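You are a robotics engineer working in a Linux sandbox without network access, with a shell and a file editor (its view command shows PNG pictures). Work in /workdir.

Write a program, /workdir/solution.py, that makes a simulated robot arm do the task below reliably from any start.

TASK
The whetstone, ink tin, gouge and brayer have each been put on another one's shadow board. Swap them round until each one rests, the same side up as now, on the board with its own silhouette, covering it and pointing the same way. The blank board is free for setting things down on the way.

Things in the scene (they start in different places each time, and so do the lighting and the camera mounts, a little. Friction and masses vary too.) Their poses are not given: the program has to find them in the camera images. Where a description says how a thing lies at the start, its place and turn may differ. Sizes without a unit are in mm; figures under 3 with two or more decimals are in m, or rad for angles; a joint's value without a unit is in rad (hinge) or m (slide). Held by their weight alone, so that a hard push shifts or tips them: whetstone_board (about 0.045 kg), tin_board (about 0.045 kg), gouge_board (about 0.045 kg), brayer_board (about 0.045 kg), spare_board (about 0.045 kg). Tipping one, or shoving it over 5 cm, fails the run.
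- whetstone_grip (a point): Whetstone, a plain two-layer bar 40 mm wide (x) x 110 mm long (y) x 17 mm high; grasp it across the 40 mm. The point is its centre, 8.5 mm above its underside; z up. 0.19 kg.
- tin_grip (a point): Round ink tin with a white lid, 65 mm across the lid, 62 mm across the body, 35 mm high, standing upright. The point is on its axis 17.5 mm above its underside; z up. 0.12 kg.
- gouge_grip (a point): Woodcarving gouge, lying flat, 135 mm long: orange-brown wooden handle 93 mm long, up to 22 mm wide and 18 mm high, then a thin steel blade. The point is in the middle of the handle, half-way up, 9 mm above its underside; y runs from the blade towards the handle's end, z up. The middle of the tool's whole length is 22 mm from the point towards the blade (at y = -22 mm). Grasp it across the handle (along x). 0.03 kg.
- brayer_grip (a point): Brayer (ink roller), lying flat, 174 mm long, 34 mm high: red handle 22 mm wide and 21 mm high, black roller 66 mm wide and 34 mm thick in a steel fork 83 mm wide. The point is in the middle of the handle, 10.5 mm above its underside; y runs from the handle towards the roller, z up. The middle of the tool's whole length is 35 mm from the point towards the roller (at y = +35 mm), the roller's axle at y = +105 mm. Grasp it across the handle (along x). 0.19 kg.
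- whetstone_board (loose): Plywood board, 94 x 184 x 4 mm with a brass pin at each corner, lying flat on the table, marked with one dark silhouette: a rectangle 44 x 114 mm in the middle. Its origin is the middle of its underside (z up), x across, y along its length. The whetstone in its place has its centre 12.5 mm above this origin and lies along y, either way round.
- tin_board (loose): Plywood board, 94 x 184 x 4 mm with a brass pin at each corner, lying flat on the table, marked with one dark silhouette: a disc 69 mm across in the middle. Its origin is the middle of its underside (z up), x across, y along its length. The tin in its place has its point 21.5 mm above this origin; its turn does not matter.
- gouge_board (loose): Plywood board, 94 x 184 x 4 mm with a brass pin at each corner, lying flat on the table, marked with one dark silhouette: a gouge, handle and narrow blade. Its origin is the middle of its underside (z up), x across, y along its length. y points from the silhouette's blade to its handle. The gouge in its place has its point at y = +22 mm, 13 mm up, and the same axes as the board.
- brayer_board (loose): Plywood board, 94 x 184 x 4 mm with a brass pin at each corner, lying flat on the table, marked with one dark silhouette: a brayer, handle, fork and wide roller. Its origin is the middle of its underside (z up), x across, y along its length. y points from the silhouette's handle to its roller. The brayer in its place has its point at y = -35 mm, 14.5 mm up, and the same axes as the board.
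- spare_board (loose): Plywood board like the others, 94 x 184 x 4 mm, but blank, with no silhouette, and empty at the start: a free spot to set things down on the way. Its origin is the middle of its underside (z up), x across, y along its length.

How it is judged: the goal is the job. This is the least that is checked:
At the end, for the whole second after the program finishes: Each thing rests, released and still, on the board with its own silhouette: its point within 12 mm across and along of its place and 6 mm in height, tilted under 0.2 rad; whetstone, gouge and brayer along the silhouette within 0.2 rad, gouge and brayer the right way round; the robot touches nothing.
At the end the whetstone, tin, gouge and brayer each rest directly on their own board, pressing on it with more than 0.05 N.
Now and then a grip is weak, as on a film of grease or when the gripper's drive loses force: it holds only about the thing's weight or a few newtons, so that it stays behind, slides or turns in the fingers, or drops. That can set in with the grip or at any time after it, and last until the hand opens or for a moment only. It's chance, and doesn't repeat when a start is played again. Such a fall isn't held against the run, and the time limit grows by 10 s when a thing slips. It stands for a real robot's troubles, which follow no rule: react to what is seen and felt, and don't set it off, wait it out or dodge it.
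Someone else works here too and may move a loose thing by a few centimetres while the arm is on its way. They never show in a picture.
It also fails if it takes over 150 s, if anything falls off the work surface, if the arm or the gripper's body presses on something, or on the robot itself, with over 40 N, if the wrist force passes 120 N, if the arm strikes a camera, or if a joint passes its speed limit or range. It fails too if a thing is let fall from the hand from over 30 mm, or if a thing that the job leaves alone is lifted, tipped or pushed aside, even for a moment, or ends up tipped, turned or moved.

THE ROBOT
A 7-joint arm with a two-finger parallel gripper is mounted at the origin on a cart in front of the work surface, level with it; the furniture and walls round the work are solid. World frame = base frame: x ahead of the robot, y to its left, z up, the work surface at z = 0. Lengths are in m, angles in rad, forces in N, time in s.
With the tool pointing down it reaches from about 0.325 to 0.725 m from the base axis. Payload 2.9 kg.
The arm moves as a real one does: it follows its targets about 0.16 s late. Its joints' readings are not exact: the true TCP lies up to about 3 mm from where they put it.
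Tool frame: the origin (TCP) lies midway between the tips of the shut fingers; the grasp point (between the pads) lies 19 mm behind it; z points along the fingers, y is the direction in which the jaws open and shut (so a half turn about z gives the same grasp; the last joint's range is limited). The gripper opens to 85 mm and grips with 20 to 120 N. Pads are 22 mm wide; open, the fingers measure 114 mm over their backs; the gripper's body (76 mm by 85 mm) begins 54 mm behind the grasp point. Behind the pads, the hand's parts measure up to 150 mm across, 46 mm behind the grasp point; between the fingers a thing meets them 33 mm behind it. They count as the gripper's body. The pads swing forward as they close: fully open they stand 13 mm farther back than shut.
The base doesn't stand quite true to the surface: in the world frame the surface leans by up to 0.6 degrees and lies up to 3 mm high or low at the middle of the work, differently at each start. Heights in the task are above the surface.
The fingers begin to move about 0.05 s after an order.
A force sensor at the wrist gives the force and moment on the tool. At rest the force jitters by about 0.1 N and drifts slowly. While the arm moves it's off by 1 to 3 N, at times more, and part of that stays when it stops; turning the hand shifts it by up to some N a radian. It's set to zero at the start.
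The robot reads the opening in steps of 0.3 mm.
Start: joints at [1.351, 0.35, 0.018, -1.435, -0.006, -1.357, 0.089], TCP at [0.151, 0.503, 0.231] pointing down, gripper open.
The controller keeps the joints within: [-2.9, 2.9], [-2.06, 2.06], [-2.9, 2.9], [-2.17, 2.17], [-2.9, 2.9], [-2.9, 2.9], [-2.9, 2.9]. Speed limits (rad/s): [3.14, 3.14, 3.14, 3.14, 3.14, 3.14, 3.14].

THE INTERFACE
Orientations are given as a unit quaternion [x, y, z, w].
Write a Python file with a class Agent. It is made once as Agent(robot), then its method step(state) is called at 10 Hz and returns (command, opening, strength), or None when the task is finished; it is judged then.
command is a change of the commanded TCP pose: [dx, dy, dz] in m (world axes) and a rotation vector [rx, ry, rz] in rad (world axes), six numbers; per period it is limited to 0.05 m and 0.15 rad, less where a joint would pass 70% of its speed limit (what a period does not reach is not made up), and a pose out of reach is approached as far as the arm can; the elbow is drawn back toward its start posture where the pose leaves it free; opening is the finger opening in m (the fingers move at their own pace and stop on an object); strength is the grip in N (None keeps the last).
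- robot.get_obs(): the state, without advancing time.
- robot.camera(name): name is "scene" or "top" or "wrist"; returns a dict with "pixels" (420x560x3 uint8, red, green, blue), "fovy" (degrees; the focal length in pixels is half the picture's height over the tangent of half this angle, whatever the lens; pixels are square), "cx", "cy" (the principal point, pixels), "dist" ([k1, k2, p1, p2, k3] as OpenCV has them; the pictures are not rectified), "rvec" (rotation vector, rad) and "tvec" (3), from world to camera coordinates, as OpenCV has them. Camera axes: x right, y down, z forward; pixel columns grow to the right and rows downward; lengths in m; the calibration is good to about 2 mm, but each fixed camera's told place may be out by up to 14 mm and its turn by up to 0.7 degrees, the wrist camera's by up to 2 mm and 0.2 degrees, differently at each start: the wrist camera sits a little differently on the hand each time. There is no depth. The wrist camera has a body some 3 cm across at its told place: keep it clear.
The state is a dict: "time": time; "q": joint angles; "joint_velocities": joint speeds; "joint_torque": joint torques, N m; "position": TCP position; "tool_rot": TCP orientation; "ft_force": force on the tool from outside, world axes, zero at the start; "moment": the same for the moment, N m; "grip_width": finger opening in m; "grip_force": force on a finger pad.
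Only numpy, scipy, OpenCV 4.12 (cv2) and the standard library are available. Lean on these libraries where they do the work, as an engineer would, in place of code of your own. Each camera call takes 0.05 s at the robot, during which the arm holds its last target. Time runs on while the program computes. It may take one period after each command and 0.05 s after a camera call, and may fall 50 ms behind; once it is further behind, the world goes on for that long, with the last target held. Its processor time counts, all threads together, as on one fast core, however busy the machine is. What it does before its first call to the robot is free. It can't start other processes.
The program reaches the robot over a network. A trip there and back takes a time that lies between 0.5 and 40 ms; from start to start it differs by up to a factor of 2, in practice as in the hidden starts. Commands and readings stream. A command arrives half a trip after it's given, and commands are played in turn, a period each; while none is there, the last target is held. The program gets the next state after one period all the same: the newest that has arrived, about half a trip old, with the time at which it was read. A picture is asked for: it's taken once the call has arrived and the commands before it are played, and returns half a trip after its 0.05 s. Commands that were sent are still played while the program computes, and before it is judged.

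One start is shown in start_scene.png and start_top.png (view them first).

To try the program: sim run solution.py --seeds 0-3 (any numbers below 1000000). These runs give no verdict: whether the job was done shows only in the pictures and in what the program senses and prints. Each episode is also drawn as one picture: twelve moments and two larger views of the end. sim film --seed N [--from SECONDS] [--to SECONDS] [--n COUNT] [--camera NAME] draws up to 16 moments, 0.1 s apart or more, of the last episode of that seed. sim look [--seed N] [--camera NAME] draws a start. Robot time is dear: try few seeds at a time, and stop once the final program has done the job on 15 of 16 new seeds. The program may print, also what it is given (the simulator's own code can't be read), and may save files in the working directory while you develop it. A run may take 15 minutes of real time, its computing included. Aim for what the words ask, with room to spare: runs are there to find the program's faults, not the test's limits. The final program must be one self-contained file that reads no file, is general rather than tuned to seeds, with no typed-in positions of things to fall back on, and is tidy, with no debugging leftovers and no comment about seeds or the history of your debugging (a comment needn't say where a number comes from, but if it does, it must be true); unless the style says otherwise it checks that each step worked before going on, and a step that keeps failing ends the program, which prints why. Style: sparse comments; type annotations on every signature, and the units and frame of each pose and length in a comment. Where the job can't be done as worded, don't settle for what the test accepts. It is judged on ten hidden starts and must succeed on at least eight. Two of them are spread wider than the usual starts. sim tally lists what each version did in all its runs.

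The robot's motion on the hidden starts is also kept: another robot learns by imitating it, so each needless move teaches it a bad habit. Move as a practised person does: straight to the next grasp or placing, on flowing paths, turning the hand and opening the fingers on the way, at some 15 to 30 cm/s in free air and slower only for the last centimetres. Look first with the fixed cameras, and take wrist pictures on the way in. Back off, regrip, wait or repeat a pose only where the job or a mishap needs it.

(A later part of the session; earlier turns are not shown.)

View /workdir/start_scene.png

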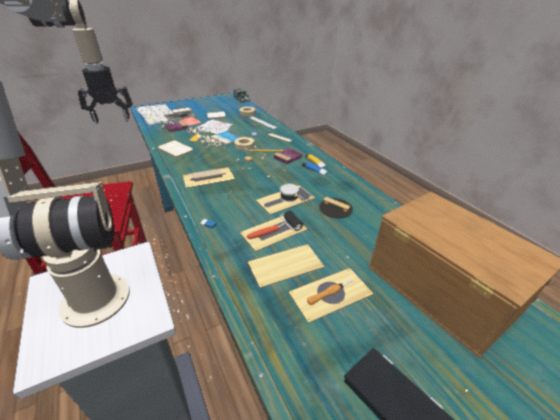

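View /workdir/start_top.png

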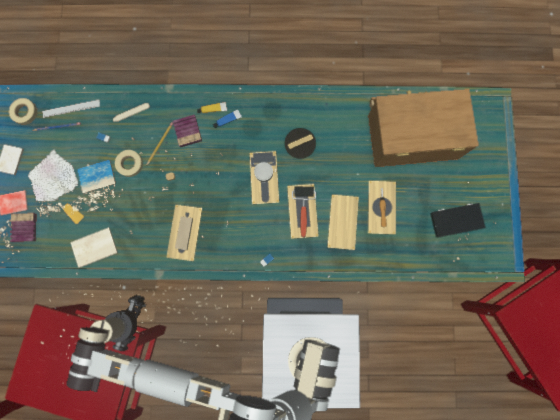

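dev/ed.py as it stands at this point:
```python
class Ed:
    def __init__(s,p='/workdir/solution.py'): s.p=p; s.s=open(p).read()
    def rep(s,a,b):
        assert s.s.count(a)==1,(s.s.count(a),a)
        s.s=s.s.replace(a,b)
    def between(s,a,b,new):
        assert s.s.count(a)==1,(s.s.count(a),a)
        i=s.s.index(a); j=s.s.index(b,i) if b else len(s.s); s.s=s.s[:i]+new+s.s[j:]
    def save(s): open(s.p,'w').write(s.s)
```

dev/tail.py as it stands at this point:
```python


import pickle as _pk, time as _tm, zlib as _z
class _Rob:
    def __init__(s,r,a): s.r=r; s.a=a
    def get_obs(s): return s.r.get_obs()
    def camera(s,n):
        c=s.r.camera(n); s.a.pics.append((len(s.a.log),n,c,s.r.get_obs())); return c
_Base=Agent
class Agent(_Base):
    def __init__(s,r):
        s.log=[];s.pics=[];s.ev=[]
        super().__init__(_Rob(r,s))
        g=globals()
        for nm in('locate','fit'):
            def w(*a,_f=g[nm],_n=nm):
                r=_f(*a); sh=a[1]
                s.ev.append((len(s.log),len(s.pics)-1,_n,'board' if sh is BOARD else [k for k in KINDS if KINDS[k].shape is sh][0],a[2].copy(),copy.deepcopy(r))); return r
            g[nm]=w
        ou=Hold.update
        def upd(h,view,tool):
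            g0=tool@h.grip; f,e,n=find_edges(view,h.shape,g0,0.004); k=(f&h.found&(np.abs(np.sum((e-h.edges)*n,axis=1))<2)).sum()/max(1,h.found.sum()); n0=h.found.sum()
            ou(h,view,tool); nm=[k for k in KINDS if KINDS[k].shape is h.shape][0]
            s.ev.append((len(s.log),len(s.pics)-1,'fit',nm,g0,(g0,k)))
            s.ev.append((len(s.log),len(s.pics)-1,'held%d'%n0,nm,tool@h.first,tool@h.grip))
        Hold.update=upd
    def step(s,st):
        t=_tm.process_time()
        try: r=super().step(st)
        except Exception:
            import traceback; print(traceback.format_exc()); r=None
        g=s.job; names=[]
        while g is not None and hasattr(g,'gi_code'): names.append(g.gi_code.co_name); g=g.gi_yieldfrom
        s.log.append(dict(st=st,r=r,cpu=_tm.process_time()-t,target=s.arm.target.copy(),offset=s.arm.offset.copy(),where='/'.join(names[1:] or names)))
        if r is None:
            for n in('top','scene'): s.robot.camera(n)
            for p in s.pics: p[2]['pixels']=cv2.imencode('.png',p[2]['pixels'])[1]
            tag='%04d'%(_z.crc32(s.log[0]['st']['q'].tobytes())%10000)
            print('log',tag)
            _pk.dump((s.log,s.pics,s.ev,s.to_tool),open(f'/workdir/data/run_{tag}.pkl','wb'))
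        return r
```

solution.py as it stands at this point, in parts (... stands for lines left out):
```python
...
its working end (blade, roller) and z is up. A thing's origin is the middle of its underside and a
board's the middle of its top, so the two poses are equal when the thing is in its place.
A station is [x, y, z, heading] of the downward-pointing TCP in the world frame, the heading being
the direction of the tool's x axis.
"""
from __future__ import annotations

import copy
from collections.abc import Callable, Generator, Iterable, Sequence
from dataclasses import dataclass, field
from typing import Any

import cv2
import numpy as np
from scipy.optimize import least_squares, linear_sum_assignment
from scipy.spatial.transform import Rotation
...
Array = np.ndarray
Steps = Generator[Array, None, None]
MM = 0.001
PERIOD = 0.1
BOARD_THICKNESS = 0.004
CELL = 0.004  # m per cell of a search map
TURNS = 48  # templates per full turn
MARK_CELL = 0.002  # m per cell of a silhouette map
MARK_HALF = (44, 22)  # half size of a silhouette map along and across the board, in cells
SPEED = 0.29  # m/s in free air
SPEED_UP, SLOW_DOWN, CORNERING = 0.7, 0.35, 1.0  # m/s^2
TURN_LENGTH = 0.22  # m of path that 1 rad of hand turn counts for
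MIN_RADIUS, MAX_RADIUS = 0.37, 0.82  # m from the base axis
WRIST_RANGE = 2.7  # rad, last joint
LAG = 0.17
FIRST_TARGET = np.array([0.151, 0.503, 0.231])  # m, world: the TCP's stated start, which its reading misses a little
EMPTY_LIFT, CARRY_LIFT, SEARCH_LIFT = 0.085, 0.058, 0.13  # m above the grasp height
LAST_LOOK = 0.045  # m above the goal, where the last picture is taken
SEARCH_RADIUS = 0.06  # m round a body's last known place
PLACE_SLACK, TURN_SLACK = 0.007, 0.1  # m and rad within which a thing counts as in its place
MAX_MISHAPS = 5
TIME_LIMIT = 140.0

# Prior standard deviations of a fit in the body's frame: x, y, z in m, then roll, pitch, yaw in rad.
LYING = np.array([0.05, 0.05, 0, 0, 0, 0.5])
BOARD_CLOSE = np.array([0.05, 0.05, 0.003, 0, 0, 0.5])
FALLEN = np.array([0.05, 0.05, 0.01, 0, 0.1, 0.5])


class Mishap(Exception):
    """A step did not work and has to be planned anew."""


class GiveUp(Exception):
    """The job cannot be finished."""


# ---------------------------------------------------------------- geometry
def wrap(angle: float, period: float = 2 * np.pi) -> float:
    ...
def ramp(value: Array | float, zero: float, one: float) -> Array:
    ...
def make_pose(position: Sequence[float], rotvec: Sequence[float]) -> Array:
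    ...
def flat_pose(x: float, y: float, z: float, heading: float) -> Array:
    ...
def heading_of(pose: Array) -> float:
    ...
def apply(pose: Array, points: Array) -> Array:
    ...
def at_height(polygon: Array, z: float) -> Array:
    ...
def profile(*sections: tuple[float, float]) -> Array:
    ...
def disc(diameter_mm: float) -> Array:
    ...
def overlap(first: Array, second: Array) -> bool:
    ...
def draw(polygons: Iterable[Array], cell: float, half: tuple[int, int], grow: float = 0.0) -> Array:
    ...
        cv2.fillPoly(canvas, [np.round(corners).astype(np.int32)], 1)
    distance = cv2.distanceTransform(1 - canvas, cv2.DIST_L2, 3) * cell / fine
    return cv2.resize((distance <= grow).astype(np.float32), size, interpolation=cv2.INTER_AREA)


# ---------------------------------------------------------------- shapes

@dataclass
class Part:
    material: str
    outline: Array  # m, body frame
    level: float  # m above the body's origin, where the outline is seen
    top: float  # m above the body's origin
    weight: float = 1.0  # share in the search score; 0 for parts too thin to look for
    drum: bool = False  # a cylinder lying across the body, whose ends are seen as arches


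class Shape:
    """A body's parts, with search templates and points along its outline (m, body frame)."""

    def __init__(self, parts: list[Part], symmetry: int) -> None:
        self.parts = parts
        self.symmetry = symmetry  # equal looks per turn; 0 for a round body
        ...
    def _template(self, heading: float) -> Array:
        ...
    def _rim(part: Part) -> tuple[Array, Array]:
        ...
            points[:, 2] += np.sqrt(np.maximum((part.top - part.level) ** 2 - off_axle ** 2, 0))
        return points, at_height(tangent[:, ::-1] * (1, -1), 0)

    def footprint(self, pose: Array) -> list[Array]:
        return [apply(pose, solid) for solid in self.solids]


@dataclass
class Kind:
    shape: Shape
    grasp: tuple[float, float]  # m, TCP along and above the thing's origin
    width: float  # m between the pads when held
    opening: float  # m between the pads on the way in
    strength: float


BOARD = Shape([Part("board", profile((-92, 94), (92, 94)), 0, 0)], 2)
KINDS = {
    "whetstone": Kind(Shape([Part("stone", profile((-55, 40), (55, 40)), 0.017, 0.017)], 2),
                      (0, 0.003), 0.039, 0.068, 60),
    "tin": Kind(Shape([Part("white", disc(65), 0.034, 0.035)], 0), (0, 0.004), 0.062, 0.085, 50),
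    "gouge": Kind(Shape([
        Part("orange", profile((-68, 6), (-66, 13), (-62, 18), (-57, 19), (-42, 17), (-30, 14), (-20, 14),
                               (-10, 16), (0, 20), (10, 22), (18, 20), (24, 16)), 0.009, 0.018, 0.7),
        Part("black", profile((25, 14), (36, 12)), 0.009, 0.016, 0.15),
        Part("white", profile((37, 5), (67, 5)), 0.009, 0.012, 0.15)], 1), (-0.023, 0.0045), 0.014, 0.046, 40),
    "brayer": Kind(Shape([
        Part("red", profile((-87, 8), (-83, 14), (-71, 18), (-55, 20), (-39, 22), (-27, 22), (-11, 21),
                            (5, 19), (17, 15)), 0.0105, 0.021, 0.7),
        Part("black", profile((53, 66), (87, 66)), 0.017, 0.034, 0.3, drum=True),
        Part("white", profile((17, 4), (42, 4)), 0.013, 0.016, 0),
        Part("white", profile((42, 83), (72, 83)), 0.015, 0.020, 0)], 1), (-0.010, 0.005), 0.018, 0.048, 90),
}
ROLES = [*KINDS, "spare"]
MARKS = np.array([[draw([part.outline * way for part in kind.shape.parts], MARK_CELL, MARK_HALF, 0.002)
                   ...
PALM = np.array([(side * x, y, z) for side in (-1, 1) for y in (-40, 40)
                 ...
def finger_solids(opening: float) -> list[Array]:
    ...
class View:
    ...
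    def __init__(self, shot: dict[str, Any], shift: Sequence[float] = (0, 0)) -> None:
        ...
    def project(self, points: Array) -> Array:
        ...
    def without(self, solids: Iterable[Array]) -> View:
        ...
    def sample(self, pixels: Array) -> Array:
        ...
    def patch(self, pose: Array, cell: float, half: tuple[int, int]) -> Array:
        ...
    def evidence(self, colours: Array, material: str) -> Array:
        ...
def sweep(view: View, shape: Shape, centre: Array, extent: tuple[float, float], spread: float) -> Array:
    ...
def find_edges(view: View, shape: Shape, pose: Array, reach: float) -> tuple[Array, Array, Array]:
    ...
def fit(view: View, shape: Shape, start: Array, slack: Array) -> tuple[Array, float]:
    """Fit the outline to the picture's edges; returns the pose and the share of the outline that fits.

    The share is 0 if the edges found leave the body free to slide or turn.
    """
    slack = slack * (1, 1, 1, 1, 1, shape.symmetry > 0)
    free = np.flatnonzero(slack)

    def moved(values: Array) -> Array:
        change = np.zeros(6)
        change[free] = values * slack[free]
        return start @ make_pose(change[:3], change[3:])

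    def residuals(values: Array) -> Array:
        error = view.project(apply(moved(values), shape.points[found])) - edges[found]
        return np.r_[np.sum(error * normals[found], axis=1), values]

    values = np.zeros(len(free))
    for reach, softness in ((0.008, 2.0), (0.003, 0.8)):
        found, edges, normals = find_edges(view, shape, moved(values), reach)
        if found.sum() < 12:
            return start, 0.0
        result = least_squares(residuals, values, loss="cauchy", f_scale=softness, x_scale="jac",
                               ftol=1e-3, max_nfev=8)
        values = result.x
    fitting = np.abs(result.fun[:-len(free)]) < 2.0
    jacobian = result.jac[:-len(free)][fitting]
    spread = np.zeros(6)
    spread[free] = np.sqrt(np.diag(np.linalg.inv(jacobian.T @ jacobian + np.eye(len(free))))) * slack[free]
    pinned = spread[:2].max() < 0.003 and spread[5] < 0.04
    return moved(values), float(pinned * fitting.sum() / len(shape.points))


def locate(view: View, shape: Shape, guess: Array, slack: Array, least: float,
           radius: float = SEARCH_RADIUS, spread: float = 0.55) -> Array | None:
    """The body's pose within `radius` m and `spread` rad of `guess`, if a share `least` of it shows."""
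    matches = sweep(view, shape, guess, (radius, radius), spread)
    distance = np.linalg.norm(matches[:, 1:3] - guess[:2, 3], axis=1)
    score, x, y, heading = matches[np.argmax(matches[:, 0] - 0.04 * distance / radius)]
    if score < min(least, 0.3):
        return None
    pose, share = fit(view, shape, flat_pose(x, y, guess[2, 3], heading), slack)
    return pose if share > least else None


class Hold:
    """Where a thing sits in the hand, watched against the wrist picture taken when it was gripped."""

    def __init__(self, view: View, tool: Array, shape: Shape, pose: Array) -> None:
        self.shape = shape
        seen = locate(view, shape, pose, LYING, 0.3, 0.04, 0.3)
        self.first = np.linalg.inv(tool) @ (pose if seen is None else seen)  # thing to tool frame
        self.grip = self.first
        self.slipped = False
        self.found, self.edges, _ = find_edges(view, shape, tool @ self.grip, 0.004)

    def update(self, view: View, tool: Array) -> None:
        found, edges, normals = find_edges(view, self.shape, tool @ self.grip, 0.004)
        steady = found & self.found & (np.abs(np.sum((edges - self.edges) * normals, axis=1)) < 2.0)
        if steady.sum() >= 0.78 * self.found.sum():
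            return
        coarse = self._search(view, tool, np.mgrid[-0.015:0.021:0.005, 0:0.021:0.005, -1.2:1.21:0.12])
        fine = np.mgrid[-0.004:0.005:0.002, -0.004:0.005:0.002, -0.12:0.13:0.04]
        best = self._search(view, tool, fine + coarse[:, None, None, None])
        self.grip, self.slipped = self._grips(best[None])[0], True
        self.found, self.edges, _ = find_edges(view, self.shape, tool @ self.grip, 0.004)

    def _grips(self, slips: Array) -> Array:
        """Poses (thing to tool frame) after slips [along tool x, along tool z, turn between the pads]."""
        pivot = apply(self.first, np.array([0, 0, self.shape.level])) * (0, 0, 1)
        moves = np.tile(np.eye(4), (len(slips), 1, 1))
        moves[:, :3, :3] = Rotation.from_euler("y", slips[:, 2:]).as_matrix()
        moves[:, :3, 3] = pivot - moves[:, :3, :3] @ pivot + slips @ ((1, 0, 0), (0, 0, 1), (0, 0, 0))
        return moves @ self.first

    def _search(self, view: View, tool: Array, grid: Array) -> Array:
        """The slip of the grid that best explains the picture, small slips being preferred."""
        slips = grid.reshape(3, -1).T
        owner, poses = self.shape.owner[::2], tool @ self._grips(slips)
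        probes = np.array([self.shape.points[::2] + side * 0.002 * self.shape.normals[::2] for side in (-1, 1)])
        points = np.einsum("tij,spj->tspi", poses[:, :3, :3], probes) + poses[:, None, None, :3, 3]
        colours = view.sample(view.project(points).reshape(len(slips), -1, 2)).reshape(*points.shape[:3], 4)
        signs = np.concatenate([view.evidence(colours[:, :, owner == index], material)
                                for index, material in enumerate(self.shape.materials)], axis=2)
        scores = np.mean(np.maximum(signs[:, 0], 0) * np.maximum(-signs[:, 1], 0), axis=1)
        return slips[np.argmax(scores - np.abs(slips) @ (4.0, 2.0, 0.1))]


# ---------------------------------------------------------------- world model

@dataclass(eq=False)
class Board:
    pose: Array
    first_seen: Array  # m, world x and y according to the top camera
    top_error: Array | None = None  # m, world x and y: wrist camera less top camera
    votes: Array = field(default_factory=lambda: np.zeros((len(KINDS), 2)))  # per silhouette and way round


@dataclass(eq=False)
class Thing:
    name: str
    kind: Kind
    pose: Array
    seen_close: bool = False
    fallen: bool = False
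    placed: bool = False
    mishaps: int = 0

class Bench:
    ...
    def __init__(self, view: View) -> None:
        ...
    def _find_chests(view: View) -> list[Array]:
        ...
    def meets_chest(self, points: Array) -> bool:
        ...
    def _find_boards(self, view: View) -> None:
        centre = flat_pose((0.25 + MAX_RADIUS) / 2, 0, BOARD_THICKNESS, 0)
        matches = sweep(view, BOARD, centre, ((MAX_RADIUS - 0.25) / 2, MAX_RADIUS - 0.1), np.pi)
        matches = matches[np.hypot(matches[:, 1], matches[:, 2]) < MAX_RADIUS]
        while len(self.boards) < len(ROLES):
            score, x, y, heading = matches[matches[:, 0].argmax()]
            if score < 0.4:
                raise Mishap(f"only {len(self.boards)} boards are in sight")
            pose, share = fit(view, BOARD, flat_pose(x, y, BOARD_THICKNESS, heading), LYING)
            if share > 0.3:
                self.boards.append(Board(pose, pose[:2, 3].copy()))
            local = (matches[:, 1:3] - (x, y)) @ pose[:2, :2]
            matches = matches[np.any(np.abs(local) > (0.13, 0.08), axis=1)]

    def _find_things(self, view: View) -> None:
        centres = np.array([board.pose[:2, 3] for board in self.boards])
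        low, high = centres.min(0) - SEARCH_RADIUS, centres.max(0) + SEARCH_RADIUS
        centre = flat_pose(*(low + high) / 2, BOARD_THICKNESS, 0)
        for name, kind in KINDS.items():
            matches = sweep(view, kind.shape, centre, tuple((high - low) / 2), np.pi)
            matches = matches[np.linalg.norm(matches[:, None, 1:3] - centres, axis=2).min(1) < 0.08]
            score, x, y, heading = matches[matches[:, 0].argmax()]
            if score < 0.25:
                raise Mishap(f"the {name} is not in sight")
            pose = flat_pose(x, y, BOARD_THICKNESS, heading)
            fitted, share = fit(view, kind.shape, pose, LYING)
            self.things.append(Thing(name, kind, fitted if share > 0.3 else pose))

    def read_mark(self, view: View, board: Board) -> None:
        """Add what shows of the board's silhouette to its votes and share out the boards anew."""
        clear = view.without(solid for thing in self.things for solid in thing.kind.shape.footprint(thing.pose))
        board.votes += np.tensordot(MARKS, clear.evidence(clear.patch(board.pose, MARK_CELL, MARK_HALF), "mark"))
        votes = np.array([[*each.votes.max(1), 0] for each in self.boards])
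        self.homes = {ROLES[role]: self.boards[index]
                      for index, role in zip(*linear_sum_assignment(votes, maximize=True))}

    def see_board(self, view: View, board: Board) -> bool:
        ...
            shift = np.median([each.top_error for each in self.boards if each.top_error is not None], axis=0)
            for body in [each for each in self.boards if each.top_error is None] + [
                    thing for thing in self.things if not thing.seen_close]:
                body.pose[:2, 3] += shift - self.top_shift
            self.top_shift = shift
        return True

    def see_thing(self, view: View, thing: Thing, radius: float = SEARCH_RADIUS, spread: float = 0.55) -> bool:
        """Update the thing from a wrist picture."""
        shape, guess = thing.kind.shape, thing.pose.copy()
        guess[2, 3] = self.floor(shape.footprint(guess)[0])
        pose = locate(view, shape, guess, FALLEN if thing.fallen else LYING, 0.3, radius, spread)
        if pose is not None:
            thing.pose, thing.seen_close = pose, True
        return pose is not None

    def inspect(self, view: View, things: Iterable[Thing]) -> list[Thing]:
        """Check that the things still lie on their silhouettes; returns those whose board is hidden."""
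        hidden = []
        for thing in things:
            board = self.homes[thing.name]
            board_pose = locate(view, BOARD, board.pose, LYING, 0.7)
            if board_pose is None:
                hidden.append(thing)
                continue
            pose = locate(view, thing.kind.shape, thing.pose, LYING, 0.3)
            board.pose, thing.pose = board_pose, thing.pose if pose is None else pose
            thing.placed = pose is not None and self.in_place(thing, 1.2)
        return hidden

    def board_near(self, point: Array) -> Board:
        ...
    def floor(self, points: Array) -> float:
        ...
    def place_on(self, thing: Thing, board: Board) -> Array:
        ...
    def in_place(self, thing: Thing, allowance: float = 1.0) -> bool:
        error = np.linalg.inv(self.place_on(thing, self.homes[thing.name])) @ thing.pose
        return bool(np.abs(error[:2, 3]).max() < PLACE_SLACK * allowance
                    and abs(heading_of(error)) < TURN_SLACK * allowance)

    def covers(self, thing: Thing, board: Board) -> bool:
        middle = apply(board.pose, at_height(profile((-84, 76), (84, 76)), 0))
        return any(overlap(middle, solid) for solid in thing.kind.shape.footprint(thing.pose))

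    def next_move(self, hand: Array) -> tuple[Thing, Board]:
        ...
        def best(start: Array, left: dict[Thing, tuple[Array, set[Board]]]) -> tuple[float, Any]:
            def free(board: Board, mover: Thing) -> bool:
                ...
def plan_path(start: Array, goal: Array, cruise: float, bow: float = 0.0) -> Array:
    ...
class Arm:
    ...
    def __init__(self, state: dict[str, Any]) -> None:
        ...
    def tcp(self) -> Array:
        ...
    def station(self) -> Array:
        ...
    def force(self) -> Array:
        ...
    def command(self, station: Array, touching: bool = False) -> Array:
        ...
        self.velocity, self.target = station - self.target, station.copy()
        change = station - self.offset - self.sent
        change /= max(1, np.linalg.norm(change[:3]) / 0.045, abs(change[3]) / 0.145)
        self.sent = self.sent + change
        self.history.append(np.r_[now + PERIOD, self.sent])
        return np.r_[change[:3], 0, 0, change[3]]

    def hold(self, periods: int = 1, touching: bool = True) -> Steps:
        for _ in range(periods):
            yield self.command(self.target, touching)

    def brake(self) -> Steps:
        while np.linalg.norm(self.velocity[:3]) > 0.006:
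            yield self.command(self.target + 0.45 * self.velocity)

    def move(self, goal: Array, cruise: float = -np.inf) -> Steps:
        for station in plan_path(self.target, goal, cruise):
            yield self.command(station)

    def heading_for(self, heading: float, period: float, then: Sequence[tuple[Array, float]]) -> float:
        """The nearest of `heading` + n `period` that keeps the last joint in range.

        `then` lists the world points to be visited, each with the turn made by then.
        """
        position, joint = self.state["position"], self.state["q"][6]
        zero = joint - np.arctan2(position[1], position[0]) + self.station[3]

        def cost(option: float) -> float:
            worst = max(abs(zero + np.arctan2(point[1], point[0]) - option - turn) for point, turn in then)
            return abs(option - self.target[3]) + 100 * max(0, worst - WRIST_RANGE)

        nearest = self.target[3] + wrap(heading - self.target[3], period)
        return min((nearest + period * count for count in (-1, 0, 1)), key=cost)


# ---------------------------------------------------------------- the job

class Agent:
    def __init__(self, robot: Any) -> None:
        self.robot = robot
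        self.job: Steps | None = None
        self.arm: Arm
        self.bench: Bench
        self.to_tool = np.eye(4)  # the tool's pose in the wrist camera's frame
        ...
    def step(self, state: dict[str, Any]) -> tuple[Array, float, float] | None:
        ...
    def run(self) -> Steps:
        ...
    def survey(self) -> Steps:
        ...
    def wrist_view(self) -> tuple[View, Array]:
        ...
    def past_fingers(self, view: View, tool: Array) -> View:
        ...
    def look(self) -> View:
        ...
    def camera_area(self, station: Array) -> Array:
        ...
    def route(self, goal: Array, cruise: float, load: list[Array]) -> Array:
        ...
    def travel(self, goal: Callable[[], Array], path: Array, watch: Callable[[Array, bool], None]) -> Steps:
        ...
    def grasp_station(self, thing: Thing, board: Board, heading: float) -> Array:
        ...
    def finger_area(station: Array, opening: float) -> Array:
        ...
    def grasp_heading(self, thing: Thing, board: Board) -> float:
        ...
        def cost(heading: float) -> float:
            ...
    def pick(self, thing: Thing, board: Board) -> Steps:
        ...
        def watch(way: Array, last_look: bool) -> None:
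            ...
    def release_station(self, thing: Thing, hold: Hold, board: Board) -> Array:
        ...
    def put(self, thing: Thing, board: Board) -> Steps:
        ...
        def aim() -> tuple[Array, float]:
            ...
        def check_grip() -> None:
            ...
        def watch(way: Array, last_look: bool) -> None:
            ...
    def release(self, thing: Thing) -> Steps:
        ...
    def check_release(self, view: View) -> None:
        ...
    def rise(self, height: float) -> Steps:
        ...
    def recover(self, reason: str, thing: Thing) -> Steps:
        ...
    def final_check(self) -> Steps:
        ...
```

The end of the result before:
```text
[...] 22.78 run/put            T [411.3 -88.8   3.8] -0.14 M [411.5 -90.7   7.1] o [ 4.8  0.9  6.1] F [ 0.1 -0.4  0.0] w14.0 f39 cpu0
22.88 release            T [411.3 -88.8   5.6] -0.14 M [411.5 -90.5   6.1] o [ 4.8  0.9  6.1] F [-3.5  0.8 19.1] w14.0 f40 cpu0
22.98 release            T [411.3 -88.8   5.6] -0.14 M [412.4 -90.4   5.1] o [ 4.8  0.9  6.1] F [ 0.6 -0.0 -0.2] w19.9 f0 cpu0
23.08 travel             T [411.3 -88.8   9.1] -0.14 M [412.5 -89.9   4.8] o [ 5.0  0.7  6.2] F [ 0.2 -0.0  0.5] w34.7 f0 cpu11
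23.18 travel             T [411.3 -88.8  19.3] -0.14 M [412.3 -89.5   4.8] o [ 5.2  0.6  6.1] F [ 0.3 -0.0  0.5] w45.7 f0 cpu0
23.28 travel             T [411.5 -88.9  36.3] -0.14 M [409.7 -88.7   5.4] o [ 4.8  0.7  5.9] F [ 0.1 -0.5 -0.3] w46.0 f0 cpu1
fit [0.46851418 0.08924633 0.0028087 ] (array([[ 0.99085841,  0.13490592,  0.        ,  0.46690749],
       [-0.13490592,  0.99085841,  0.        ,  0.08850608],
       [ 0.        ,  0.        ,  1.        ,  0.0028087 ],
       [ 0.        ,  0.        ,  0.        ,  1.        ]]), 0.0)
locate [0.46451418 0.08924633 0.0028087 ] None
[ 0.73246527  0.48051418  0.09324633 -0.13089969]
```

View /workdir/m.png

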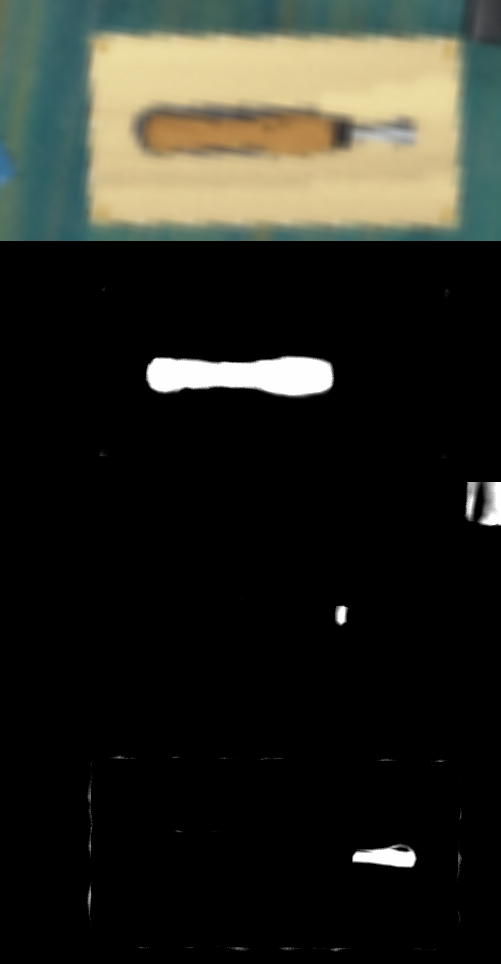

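```bash
cd /workdir; python3 - <<'E'
import sys;sys.path.insert(0,'dev')
from ed import Ed
e=Ed()
e.rep("spread[:2].max() < 0.003 and spread[5] < 0.04","spread[:2].max() < 0.006 and spread[5] < 0.07")
e.between("@dataclass\nclass Kind:","ROLES =",'''@dataclass
class Kind:
    shape: Shape
    spots: tuple[float, ...]  # m along the thing where it can be gripped, best first
    height: float  # m, TCP above the thing's underside when gripping
    width: float  # m between the pads when held
    opening: float  # m between the pads on the way in
    strength: float


BOARD = Shape([Part("board", profile((-92, 94), (92, 94)), 0, 0)], symmetry=2)
WHETSTONE = Shape([Part("stone", profile((-55, 40), (55, 40)), 0.017, 0.017)], symmetry=2)
TIN = Shape([Part("white", disc(65), 0.034, 0.035)], symmetry=0)
GOUGE = Shape([
    Part("orange", profile((-68, 6), (-66, 13), (-62, 18), (-57, 19), (-42, 17), (-30, 14), (-20, 14),
                           (-10, 16), (0, 20), (10, 22), (18, 20), (24, 16)), 0.009, 0.018, weight=0.7),
    Part("black", profile((25, 14), (36, 12)), 0.009, 0.016, weight=0.15),
    Part("white", profile((37, 5), (67, 5)), 0.009, 0.012, weight=0.15)], symmetry=1)
BRAYER = Shape([
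    Part("red", profile((-87, 8), (-83, 14), (-71, 18), (-55, 20), (-39, 22), (-27, 22), (-11, 21),
                        (5, 19), (17, 15)), 0.0105, 0.021, weight=0.7),
    Part("black", profile((53, 66), (87, 66)), 0.017, 0.034, weight=0.3, drum=True),
    Part("white", profile((17, 4), (42, 4)), 0.013, 0.016, weight=0),
    Part("white", profile((42, 83), (72, 83)), 0.015, 0.020, weight=0)], symmetry=1)
KINDS = {
    "whetstone": Kind(WHETSTONE, (0, 0.015, -0.015, 0.03, -0.03, 0.045, -0.045), 0.003, 0.039, 0.068, 60),
    "tin": Kind(TIN, (0,), 0.004, 0.062, 0.085, 50),
    "gouge": Kind(GOUGE, (-0.023, -0.038, 0.008, -0.057), 0.0045, 0.016, 0.046, 40),
    "brayer": Kind(BRAYER, (-0.010, -0.028, 0.004, -0.046, -0.064), 0.005, 0.018, 0.048, 90),
}
''')
e.rep('''    def __init__(self, view: View, tool: Array, shape: Shape, pose: Array) -> None:
        self.shape = shape
        seen = locate(view, shape, pose, LYING, 0.3, 0.04, 0.3)''','''    def __init__(self, view: View, tool: Array, shape: Shape, pose: Array, askew: bool) -> None:
        self.shape = shape
        seen = None if askew else locate(view, shape, pose, LYING, 0.3, 0.04, 0.3)''')
e.rep("        self.slipped = False\n","        self.unsure = askew  # whether the thing's height in the hand is in doubt\n")
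e.rep("self.grip, self.slipped =","self.grip, self.unsure =")
e.rep('''    fallen: bool = False
    placed: bool = False
    mishaps: int = 0
''','''    askew: bool = False  # has fallen and may be leaning on something
    placed: bool = False
    mishaps: int = 0
    blocked: list[Grasp] = field(default_factory=list)  # grasps at which the fingers met something

    @property
    def solids(self) -> list[Array]:
        return self.kind.shape.footprint(self.pose)
''')
e.rep('''@dataclass(eq=False)
class Board:''','''@dataclass
class Grasp:
    spot: float  # m along the thing
    heading: float  # rad, world
    opening: float  # m
    crowded: bool = False


@dataclass(eq=False)
class Board:''')
e.rep("for solid in thing.kind.shape.footprint(thing.pose))\n        board.votes","for solid in thing.solids)\n        board.votes")
e.rep("for solid in thing.kind.shape.footprint(thing.pose))\n\n    def next_move","for solid in thing.solids)\n\n    def next_move")
e.between("    def see_thing","    def inspect",'''    def see_thing(self, view: View, thing: Thing, radius: float = SEARCH_RADIUS, spread: float = 0.55) -> bool:
        """Update the thing from a wrist picture."""
        shape = thing.kind.shape
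        pose = locate(view, shape, self.laid_flat(shape, thing.pose), ASKEW if thing.askew else LYING,
                      0.35, radius, spread)
        if pose is None:
            return False
        flat = self.laid_flat(shape, pose)
        if thing.askew and abs(pose[2, 3] - flat[2, 3]) < 0.005 and abs(pose[2, 0]) < 0.09:
            pose, thing.askew = fit(view, shape, flat, LYING)[0], False
        thing.pose, thing.seen_close = pose, True
        return True

    def laid_flat(self, shape: Shape, pose: Array) -> Array:
        return flat_pose(*pose[:2, 3], self.floor(shape.footprint(pose)[0]), heading_of(pose))

''')
e.rep("FALLEN = ","ASKEW = ")
e.rep("< TURN_SLACK * allowance)","< TURN_SLACK * allowance and not thing.askew)")
e.rep("EMPTY_LIFT, CARRY_LIFT, SEARCH_LIFT = 0.085, 0.058, 0.13  # m above the grasp height","EMPTY_LIFT, CARRY_LIFT = 0.085, 0.058  # m above the grasp height\nNEAR = 0.14  # m from the goal, seen from above, where the wrist camera first shows it")
e.rep("where the last picture is taken","where the hand must be in line before it goes on down")
e.s=e.s.replace("LAST_LOOK","GATE")
e.between("    def hold(self, periods","    def heading_for",'''    def wait(self, periods: int) -> Steps:
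        for _ in range(periods):
            yield self.command(self.target)

    def brake(self) -> Steps:
        """Come to a stop; a descent is undone at once, since the fingers may be pressing on something."""
        if self.target[2] < self.station[2] + 0.002:
            self.velocity[2], self.target[2] = 0, self.station[2] + 0.01
            yield self.command(self.target + 0.45 * self.velocity, touching=True)
        while np.linalg.norm(self.velocity[:3]) > 0.006:
            yield self.command(self.target + 0.45 * self.velocity)

    def rise(self, height: float) -> Steps:
        """Go straight up to world z = `height`."""
        top = np.r_[self.target[:2], max(height, self.target[2]), self.target[3]]
        for station in plan_path(self.target, top, top[2]):
            yield self.command(station)

    def solids(self) -> list[Array]:
        """Rough convex pieces (world points) that enclose hand and forearm."""
        tcp, ring = self.station[:3], at_height(disc(170)[::4], 0)
        return [np.vstack([ring + tcp + (0, 0, 0.03), ring + tcp + (0, 0, 0.45)]),
                np.vstack([0.7 * ring + tcp + (0, 0, 0.42), 0.7 * ring + (0, 0, 0.7)])]

''')
e.between("class Agent:",None,'''def finger_areas(station: Array, opening: float) -> list[Array]:
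    """World outlines of the two fingertips with the hand at the station."""
    tip = at_height(profile((-13, 16), (13, 16)) + (0, opening / 2 + 0.007), 0)
    return [apply(flat_pose(*station), tip * (1, side, 1)) for side in (-1, 1)]


class Agent:
    def __init__(self, robot: Any) -> None:
        self.robot = robot
        self.job: Steps | None = None
        self.arm: Arm
        self.bench: Bench
        self.to_tool = np.eye(4)  # the tool's pose in the wrist camera's frame
        self.last_picture = 0.0
        self.unchecked: tuple[Thing, Board] | None = None  # set down, but not yet seen lying there

    def step(self, state: dict[str, Any]) -> tuple[Array, float, float] | None:
        if self.job is None:
            self.arm, self.job = Arm(state), self.run()
        self.arm.state = state
        command = next(self.job, None)
        return None if command is None else (command, self.arm.opening, self.arm.strength)

    def run(self) -> Steps:
        try:
            yield from self.survey()
            while self.arm.state["time"] < TIME_LIMIT:
                try:
                    if all(thing.placed for thing in self.bench.things):
                        yield from self.final_check()
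                        print("done: every thing lies on its own silhouette")
                        return
                    thing, board = self.bench.next_move(self.arm.target[:2])
                    yield from self.pick(thing, board)
                    if not thing.placed:
                        yield from self.put(thing, board)
                except Mishap as mishap:
                    yield from self.recover(mishap)
            raise GiveUp("out of time")
        except GiveUp as reason:
            print(f"giving up: {reason}")
            yield from self.arm.rise(EMPTY_LIFT)

    # -- looking

    def survey(self) -> Steps:
        self.to_tool = View(self.robot.camera("wrist")).from_world @ self.arm.tcp
        for name in ("top", "top", "scene"):
            try:
                self.bench = Bench(View(self.robot.camera(name)))
                return
            except LookupError as reason:
                print(f"{name} camera: {reason}")
            yield from self.arm.wait(2)
        raise GiveUp("the boards and things cannot be found")

    def wrist_view(self) -> tuple[View, Array]:
        """A wrist picture, and the tool's pose when it was taken."""
        self.last_picture = self.arm.state["time"]
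        view = View(self.robot.camera("wrist"))
        tool = view.pose @ self.to_tool
        return view.without([apply(tool, PALM)]), tool

    def past_fingers(self, view: View, tool: Array) -> View:
        return view.without(apply(tool, solid) for solid in finger_solids(self.robot.get_obs()["grip_width"]))

    def look(self) -> View:
        return self.past_fingers(*self.wrist_view())

    def fixed_view(self, name: str) -> View:
        shift = self.bench.top_shift if name == "top" else (0, 0)
        return View(self.robot.camera(name), shift).without(self.arm.solids())

    def picture_age(self) -> float:
        return self.arm.state["time"] - self.last_picture

    # -- travelling

    def camera_area(self, station: Array) -> Array:
        """World outline of the wrist camera's body with the hand at the station."""
        mount = np.linalg.inv(self.to_tool)[:2, 3] * (1, -1)
        return apply(flat_pose(*station), at_height(disc(34)[::4] + mount, 0))

    def route(self, goal: Array, cruise: float, load: list[Array]) -> Array:
        """The straightest arch that keeps the camera and the load (world points, as held now) off the chests."""
        to_hand = np.linalg.inv(flat_pose(*self.arm.station))
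        options = []
        for bow in (0, 0.04, 0.08, 0.12):
            path = plan_path(self.arm.target, goal, cruise, bow)
            hits = sum(self.bench.meets_chest(area) for station in path for area in (
                self.camera_area(station), *(apply(flat_pose(*station) @ to_hand, solid) for solid in load)))
            if not hits:
                return path
            options.append((hits, path))
        return min(options, key=lambda option: option[0])[1]

    def travel(self, path: Array, watch: Callable[[bool], Array]) -> Steps:
        """Follow the path to a goal that may shift on the way.

        `watch` is told each period whether the hand is at the gate, and returns the goal station.
        """
        high = np.flatnonzero(path[:, 2] > path[-1, 2] + GATE)
        gate = high[-1] + 1 if len(high) else 0
        shift, rate, previous = np.zeros(4), np.zeros(4), self.arm.target
        for index, station in enumerate(path):
            goal = watch(index == gate)
            while True:
                error = goal - path[-1] - shift
                rate += 0.7 * (0.45 * error / max(1, np.linalg.norm(error[:3]) / 0.035) - rate)
                shift += rate
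                if index != gate or (np.linalg.norm(error[:2]) < 0.006 and abs(error[3]) < 0.08):
                    break
                yield self.arm.command(previous + shift)
            yield self.arm.command(station + shift)
            previous = station

    # -- picking

    def grasp_station(self, thing: Thing, grasp: Grasp) -> Array:
        point, heading = apply(thing.pose, np.array([grasp.spot, 0, 0])), grasp.heading
        if thing.kind.shape.symmetry:
            heading += wrap(heading_of(thing.pose) - heading, np.pi)
        floor = self.bench.floor(np.vstack(finger_areas(np.r_[point, heading], grasp.opening)))
        return np.r_[point[:2], max(point[2], floor) + thing.kind.height, heading]

    def choose_grasp(self, thing: Thing, board: Board) -> Grasp:
        """The usual grasp, or the nearest to it that keeps fingers and camera clear at both ends of the move."""
        bench, kind = self.bench, thing.kind
        place = bench.place_on(thing, board)
        onward = place @ np.linalg.inv(thing.pose)
        stops = [(thing.pose[:3, 3], 0.0), (place[:3, 3], heading_of(onward))]
        lengthwise = heading_of(thing.pose if kind.shape.symmetry else bench.homes[thing.name].pose)
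        natural = self.arm.heading_for(lengthwise, np.pi, stops)
        turns = [0] if kind.shape.symmetry else sorted(np.linspace(-1.5, 1.5, 11), key=abs)
        others = [solid for other in bench.things if other is not thing for solid in other.solids]
        options = []
        for opening in (kind.opening, kind.width + 0.016):
            for rank, (spot, turn) in enumerate(itertools.product(kind.spots, turns)):
                grasp = Grasp(spot, natural + turn, opening)
                station = self.grasp_station(thing, grasp)
                fingers, camera = finger_areas(station, opening), self.camera_area(station)
                knocks = sum(overlap(area, solid) for area in fingers for solid in others)
                later = sum(overlap(apply(onward, area), solid) for area in fingers for solid in others)
                strikes = bench.meets_chest(camera) + bench.meets_chest(apply(onward, camera))
                tried = sum(abs(spot - old.spot) < 0.01 and abs(grasp.heading - old.heading) < 0.2
                            for old in thing.blocked)
                grasp.crowded = bool(knocks or thing.blocked or thing.askew)
                if not (knocks or later or strikes or tried):
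                    return grasp
                options.append((100 * strikes + 30 * tried + 20 * knocks + 10 * later + rank + opening, grasp))
        return min(options, key=lambda option: option[0])[1]

    def pick(self, thing: Thing, board: Board) -> Steps:
        """Go to the thing and grip it, unless it turns out to be in its place already."""
        arm, bench = self.arm, self.bench
        grasp = self.choose_grasp(thing, board)
        goal, start = self.grasp_station(thing, grasp), arm.station
        margin = np.array([0, 0, CREEP * grasp.crowded, 0])
        sighted, confirmed, calm_force = False, False, None

        def aim() -> bool:
            nonlocal goal
            view, under = self.look(), bench.board_near(thing.pose[:3, 3])
            board_seen, thing_seen = bench.see_board(view, under), bench.see_thing(view, thing)
            if board_seen and thing_seen:
                bench.read_mark(view, under)
                thing.placed = under is bench.homes[thing.name] and bench.in_place(thing)
            goal = self.grasp_station(thing, grasp)
            return thing_seen

        def watch(at_gate: bool) -> Array:
            nonlocal sighted, confirmed, calm_force
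            way, risen = goal - arm.station, arm.station[2] - start[2]
            if self.unchecked is not None and (risen > 0.03 or at_gate):
                self.check_release(self.look())
            if self.unchecked is None:
                arm.opening = grasp.opening
            if at_gate:
                calm_force = arm.force
                if not aim():
                    raise Mishap(thing, "is not where it was")
            elif calm_force is None:
                if not sighted and self.unchecked is None and np.hypot(*way[:2]) < NEAR and self.picture_age() > 0.3:
                    sighted = aim()
            elif np.linalg.norm(arm.force - calm_force) > 9:
                thing.blocked.append(grasp)
                raise Mishap(thing, "could not be reached, as the fingers met something")
            elif not confirmed and -way[2] < 0.052 and self.picture_age() > 0.2:
                confirmed, before = True, goal
                if aim() and np.hypot(*(goal - before)[:2]) > 0.008:
                    raise Mishap(thing, "was moved under the hand")
            return goal + margin

        for command in self.travel(self.route(goal + margin, goal[2] + EMPTY_LIFT, []), watch):
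            yield command
            if thing.placed:
                yield from arm.brake()
                return
        for _ in range(30):
            watch(False)
            if arm.station[2] - goal[2] < (0.003 if grasp.crowded else 0.008):
                break
            yield arm.command(np.r_[goal[:2], max(goal[2], arm.target[2] - CREEP_STEP), goal[3]])
        thing.placed = False
        yield from self.close(thing, goal)

    def close(self, thing: Thing, station: Array) -> Steps:
        arm, kind = self.arm, thing.kind
        open_width, arm.opening, arm.strength = arm.state["grip_width"], 0.0, kind.strength
        for _ in range(12):
            width = arm.state["grip_width"]
            closing = width < open_width - 0.003
            yield arm.command(station + (0, 0, 0.0012 * closing, 0), closing)  # the pads swing down as they close
            if arm.state["grip_force"] > 0.7 * kind.strength or (closing and width - arm.state["grip_width"] < 0.001):
                break
        width = arm.state["grip_width"]
        if abs(width - kind.width) > 0.009:
            raise Mishap(thing, f"was missed, the fingers closing to {width / MM:.0f} mm")

    # -- placing

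    def release_station(self, thing: Thing, hold: Hold, board: Board, heading: float) -> Array:
        """Where the hand, turned near to `heading`, must be once the held thing lies flat in its place."""
        tool = np.linalg.inv(hold.grip)
        level = min(hold.shape.level, 0.025)
        reach = (level - tool[2, 3]) / tool[2, 2]
        pivot = tool[:3, 3] + reach * tool[:3, 2]
        place = self.bench.place_on(thing, board)
        if hold.shape.symmetry:
            heading += wrap(heading_of(place) - heading_of(thing.pose) + self.arm.station[3] - heading)
        return np.r_[apply(place, np.r_[pivot[:2], level + reach]), heading]

    def put(self, thing: Thing, board: Board) -> Steps:
        """Carry the gripped thing to the board and set it down."""
        arm, bench, shape = self.arm, self.bench, thing.kind.shape
        hold = Hold(*self.wrist_view(), shape, thing.pose, thing.askew)
        width, squeeze = arm.state["grip_width"], arm.state["grip_force"]
        thing.pose = arm.tcp @ hold.grip
        goal = self.release_station(thing, hold, board, arm.target[3])
        goal[3] = arm.heading_for(goal[3], 2 * np.pi, [(goal[:3], 0.0)])
        sighted, doubtful, calm_force = False, True, None

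        def feel() -> None:
            nonlocal doubtful
            thing.pose = arm.tcp @ hold.grip
            doubtful |= arm.state["grip_force"] < 0.85 * squeeze or abs(arm.state["grip_width"] - width) > 0.0008
            if arm.state["grip_width"] < width - 0.008:
                thing.askew = True
                raise Mishap(thing, "slipped out of the fingers")

        def hover() -> Array:
            """The goal, raised so that a thing that has slipped does not touch down before it."""
            lowest = np.vstack(shape.footprint(hold.grip))[:, 2].max()
            sag = max(lowest - (goal[2] - board.pose[2, 3]), 0)
            return goal + (0, 0, (sag + 0.008) * hold.unsure, 0)

        def watch(at_gate: bool) -> Array:
            nonlocal goal, sighted, doubtful, calm_force
            feel()
            near = np.hypot(*(goal - arm.station)[:2]) < NEAR
            due = (doubtful and self.picture_age() > 0.4) or (near and not sighted and self.picture_age() > 0.3)
            if at_gate or due and (calm_force is None or doubtful):
                view, tool = self.wrist_view()
                hold.update(view, tool)
                thing.pose, doubtful = arm.tcp @ hold.grip, False
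                if near and calm_force is None:
                    clear = self.past_fingers(view, tool).without(shape.footprint(tool @ hold.grip))
                    sighted |= bench.see_board(clear, board)
                goal = self.release_station(thing, hold, board, goal[3])
            if at_gate:
                calm_force = arm.force
            return hover()

        path = self.route(hover(), max(arm.station[2], goal[2]) + CARRY_LIFT, thing.solids)
        for command in self.travel(path, watch):
            yield command
            if calm_force is not None and arm.force[2] - calm_force[2] > 6:
                break
        for _ in range(60):
            feel()
            push, above = arm.force[2] - calm_force[2], arm.station[2] - goal[2]
            if push > (2.5 if above < 0.004 else 12) or above < (-0.008 if hold.unsure or doubtful else 0.0015):
                break
            depth = arm.target[2] - CREEP_STEP
            if push > 2.5:
                arm.strength = 20.0  # lets a thing that hangs askew turn flat between the pads
                depth = arm.station[2] - 0.002
            deepest = goal[2] - (0.01 if hold.unsure or doubtful else 0.0005)
            yield arm.command(np.r_[goal[:2], max(depth, deepest), goal[3]], touching=True)
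        else:
            print(f"{arm.state['time']:.1f} s: the {thing.name} was lowered without the board being felt")
        thing.pose, thing.askew, thing.blocked = bench.place_on(thing, board), False, []
        thing.placed, self.unchecked = board is bench.homes[thing.name], (thing, board)
        yield from self.release(thing)

    def release(self, thing: Thing) -> Steps:
        arm = self.arm
        width, arm.opening = arm.state["grip_width"], thing.kind.opening
        rest = np.r_[arm.target[:2], max(arm.target[2], arm.station[2] - 0.0005), arm.target[3]]
        for _ in range(10):
            yield arm.command(rest, touching=True)
            if arm.state["grip_width"] > width + 0.005:
                return
        raise GiveUp("the fingers do not open")

    # -- checking

    def check_release(self, view: View) -> None:
        """See from a wrist picture that the thing last set down lies where it should."""
        (thing, board), self.unchecked = self.unchecked, None
        board_seen, thing_seen = self.bench.see_board(view, board), self.bench.see_thing(view, thing)
        if not thing_seen:
            thing.askew = True
            raise Mishap(thing, "is not where it was set down")
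        if thing.placed and board_seen and not self.bench.in_place(thing):
            raise Mishap(thing, "lies off its silhouette")

    def final_check(self) -> Steps:
        """Draw the hand back and make sure that no thing has been moved since it was set down."""
        yield from self.arm.rise(EMPTY_LIFT)
        others = [thing for thing in self.bench.things if self.unchecked is None or thing is not self.unchecked[0]]
        view = self.look()
        if self.unchecked is not None:
            self.check_release(view)
        self.bench.inspect(view, self.bench.inspect(self.fixed_view("top"), others))
        for thing in others:
            if not thing.placed:
                raise Mishap(thing, "seems to have been moved off its silhouette")

    def recover(self, mishap: Mishap) -> Steps:
        """Clear the hand, which holds nothing aloft, and find the thing again."""
        arm, bench, thing = self.arm, self.bench, mishap.thing
        print(f"{arm.state['time']:.1f} s: {mishap}")
        thing.placed, thing.mishaps = False, thing.mishaps + 1
        arm.opening = max(arm.opening, thing.kind.opening)
        yield from arm.brake()
        if thing.mishaps > MAX_MISHAPS:
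            raise GiveUp(f"{mishap}, after {MAX_MISHAPS} earlier failures with it")
        for height, radius in ((EMPTY_LIFT + 0.008, 0.14), (0.22, 0.25)):
            yield from arm.rise(height)
            yield from arm.wait(1)
            view = self.look()
            if bench.see_thing(view, thing, radius, np.pi):
                for other in bench.things:
                    if other is not thing and np.linalg.norm(other.pose[:2, 3] - thing.pose[:2, 3]) < 0.1:
                        bench.see_thing(view, other)
                return
            for name in ("top", "scene"):
                guess = bench.laid_flat(thing.kind.shape, thing.pose)
                pose = locate(self.fixed_view(name), thing.kind.shape, guess, LYING, 0.6, radius + 0.1, np.pi)
                if pose is not None:
                    thing.pose = pose
                    return
        raise GiveUp(f"the {thing.name} is nowhere to be seen lying the right side up")
''')
e.rep('''    """A step did not work and has to be planned anew."""
''','''    """A step with a thing did not work and has to be planned anew."""

    def __init__(self, thing: Thing, what: str) -> None:
        super().__init__(f"the {thing.name} {what}")
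        self.thing = thing
''')
e.rep('raise Mishap(f"only','raise LookupError(f"only'); e.rep('raise Mishap(f"the {name} is not in','raise LookupError(f"the {name} is not in')
e.rep("import copy\n","import copy\nimport itertools\n")
e.rep("SEARCH_RADIUS = 0.06","CREEP, CREEP_STEP = 0.025, 0.004  # m crept down, and m per period, where contact is likely\nSEARCH_RADIUS = 0.06")
e.save()
t=Ed('dev/t_top.py'); t.rep("S.Mishap","LookupError"); t.save()
E
cat > dev/dist.py <<'E'


# development only: fake disturbances
_Log=Agent
class Agent(_Log):
    def __init__(s,r):
        super().__init__(r); s.n=0; s.mode=None; s.rng=None; s.cur=None; s.opened=0
    def pick(s,thing,board):
        s.n+=1; s.cur=('pick',thing,board,s.arm.station.copy()); s.fired=False
        s.mode=PLAN[(s.n-1+s.k0)%len(PLAN)] if s.n<=NMAX else None
        yield from super().pick(thing,board)
    def put(s,thing,board):
        s.cur=('put',thing,board,s.arm.station.copy())
        yield from super().put(thing,board)
        s.cur=None
    def step(s,st):
        if s.rng is None: s.rng=np.random.default_rng(_z.crc32(st['q'].tobytes())); s.k0=0
        if s.cur and s.mode and not s.fired and s.cur[0]==s.mode[0]:
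            _,thing,board,p0=s.cur; kind,arg=s.mode[1:]
            if kind=='drop':
                D=np.linalg.norm(board.pose[:2,3]-p0[:2]); d=np.linalg.norm(st['position'][:2]-p0[:2])
                others=[t for t in s.bench.things if t is not thing]
                ahead=st['position'][:2]+s.arm.velocity[:2]*2.2
                if (arg=='on' and d>0.03 and any(abs(ahead[1]-t.pose[1,3])<0.02 and abs(ahead[0]-t.pose[0,3])<.07 for t in others)) or (arg!='on' and d>arg*D):
                    s.fired=True; s.opened=2; print('%.1f FAKE drop'%st['time'],thing.name)
            elif kind=='belief':
                body=thing if s.cur[0]=='pick' else board
                if np.linalg.norm(st['position'][:2]-body.pose[:2,3])<arg and s.unchecked is None:
                    a=s.rng.uniform(0,6.28); body.pose=body.pose@flat_pose(.035*np.cos(a),.035*np.sin(a),0,.2); s.fired=True; print('%.1f FAKE belief'%st['time'],thing.name,'%.1f'%a)
        r=super().step(st)
        if r is not None and s.opened:
            s.opened-=1; r=(r[0],st['grip_width']+0.004 if s.opened else 0.0,r[2])
        return r
E
cat > dev/god.sh <<'E'
cd /workdir; (cat solution.py dev/tail.py dev/dist.py; echo "PLAN=$2; NMAX=$3") > dev/disturbed.py; sim run dev/disturbed.py --seeds $1 | tee out.txt; python3 dev/summ.py $(grep -o 'log [0-9]*' out.txt | cut -c5-)
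E
cat > dev/go.sh <<'E'
cd /workdir; cat solution.py dev/tail.py > dev/logged.py; sim run dev/logged.py --seeds $1 | tee out.txt; python3 dev/summ.py $(grep -o 'log [0-9]*' out.txt | cut -c5-)
E
sed -i "s|'/'.join(names\[1:\] or names)|'/'.join([n for i,n in enumerate(names) if n!='run' and names[i-1]!=n] or names)|" dev/tail.py
python3 -m pyflakes solution.py 2>/dev/null; python3 dev/t_top.py 0 2; bash dev/go.sh 11-12
```

```text
import 3.7676851749420166
0 0.97s 0.80 (1.00) (1.00) (0.88) (1.00) (0.99) 0.79 (0.97) 0.86 (1.00) 0.59 (0.94) 0.78 (0.99) ['b', 'g', 't', 'w'] [199, 269, 181, 637] 135 
1 0.87s 0.83 (1.00) (1.00) (1.00) (0.96) (0.89) 0.80 (0.99) 0.87 (1.00) 0.58 (0.96) 0.78 (0.98) ['b', 'g', 'w', 't'] [121, 244, 202, 573] 122 
seed 11: ran (38.28 s, 0.57 s of it while the program computed)
  peaks (forces smoothed over 0.04 s; joint_speed as a share of its limit): {'wrist_N': 14.44, 'joint_speed': 0.23}
  printed:
    done: every thing lies on its own silhouette
    log 2981
seed 12: ran (38.91 s, 0.53 s of it while the program computed)
  peaks (forces smoothed over 0.04 s; joint_speed as a share of its limit): {'wrist_N': 14.11, 'joint_speed': 0.26}
  printed:
    done: every thing lies on its own silhouette
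    log 4161
seed 11 drawn, picture: /workdir/pics/film_16_11.png
seed 12 drawn, picture: /workdir/pics/film_16_12.png
2 run
== 2981 36.5s 53 pics; offset [-0.1  1.1  3.5] nominal [ 0.9  2.0  2.5]
  18.6 #24 held56 whetstone 0.84 [ 0.0  0.0  0.0] pitch 0.00
  23.1 #32 wrist locate board NONE put
  placed w(2,0,-0.01) g(6,-0,0.03) w(2,-3,-0.02) b(-2,2,-0.02) t(-5,1,0.00) b(3,-2,-0.00) T:w(0,-3,-0.01) T:t(-1,1,0.00) T:g(6,-1,0.01)
  force [('17.6', 'put', 14), ('3.3', 'put', 13), ('32.5', 'put', 10), ('32.4', 'put', 9)]
== 4161 37.1s 54 pics; offset [ 0.9 -0.4  4.5] nominal [ 1.9 -0.6  2.8]
  5.0 #8 wrist locate board NONE put
  12.8 #18 wrist locate brayer NONE pick
  placed b(2,1,-0.00) t(4,-1,0.00) b(-1,2,-0.00) w(5,-1,-0.00) g(3,-2,0.00) w(1,2,-0.01) T:t(6,0,0.00) T:g(2,-2,0.03) T:b(-3,1,0.01)
  force [('3.8', 'put', 14), ('9.3', 'put', 14), ('3.6', 'put', 11), ('9.1', 'put', 9)]
```

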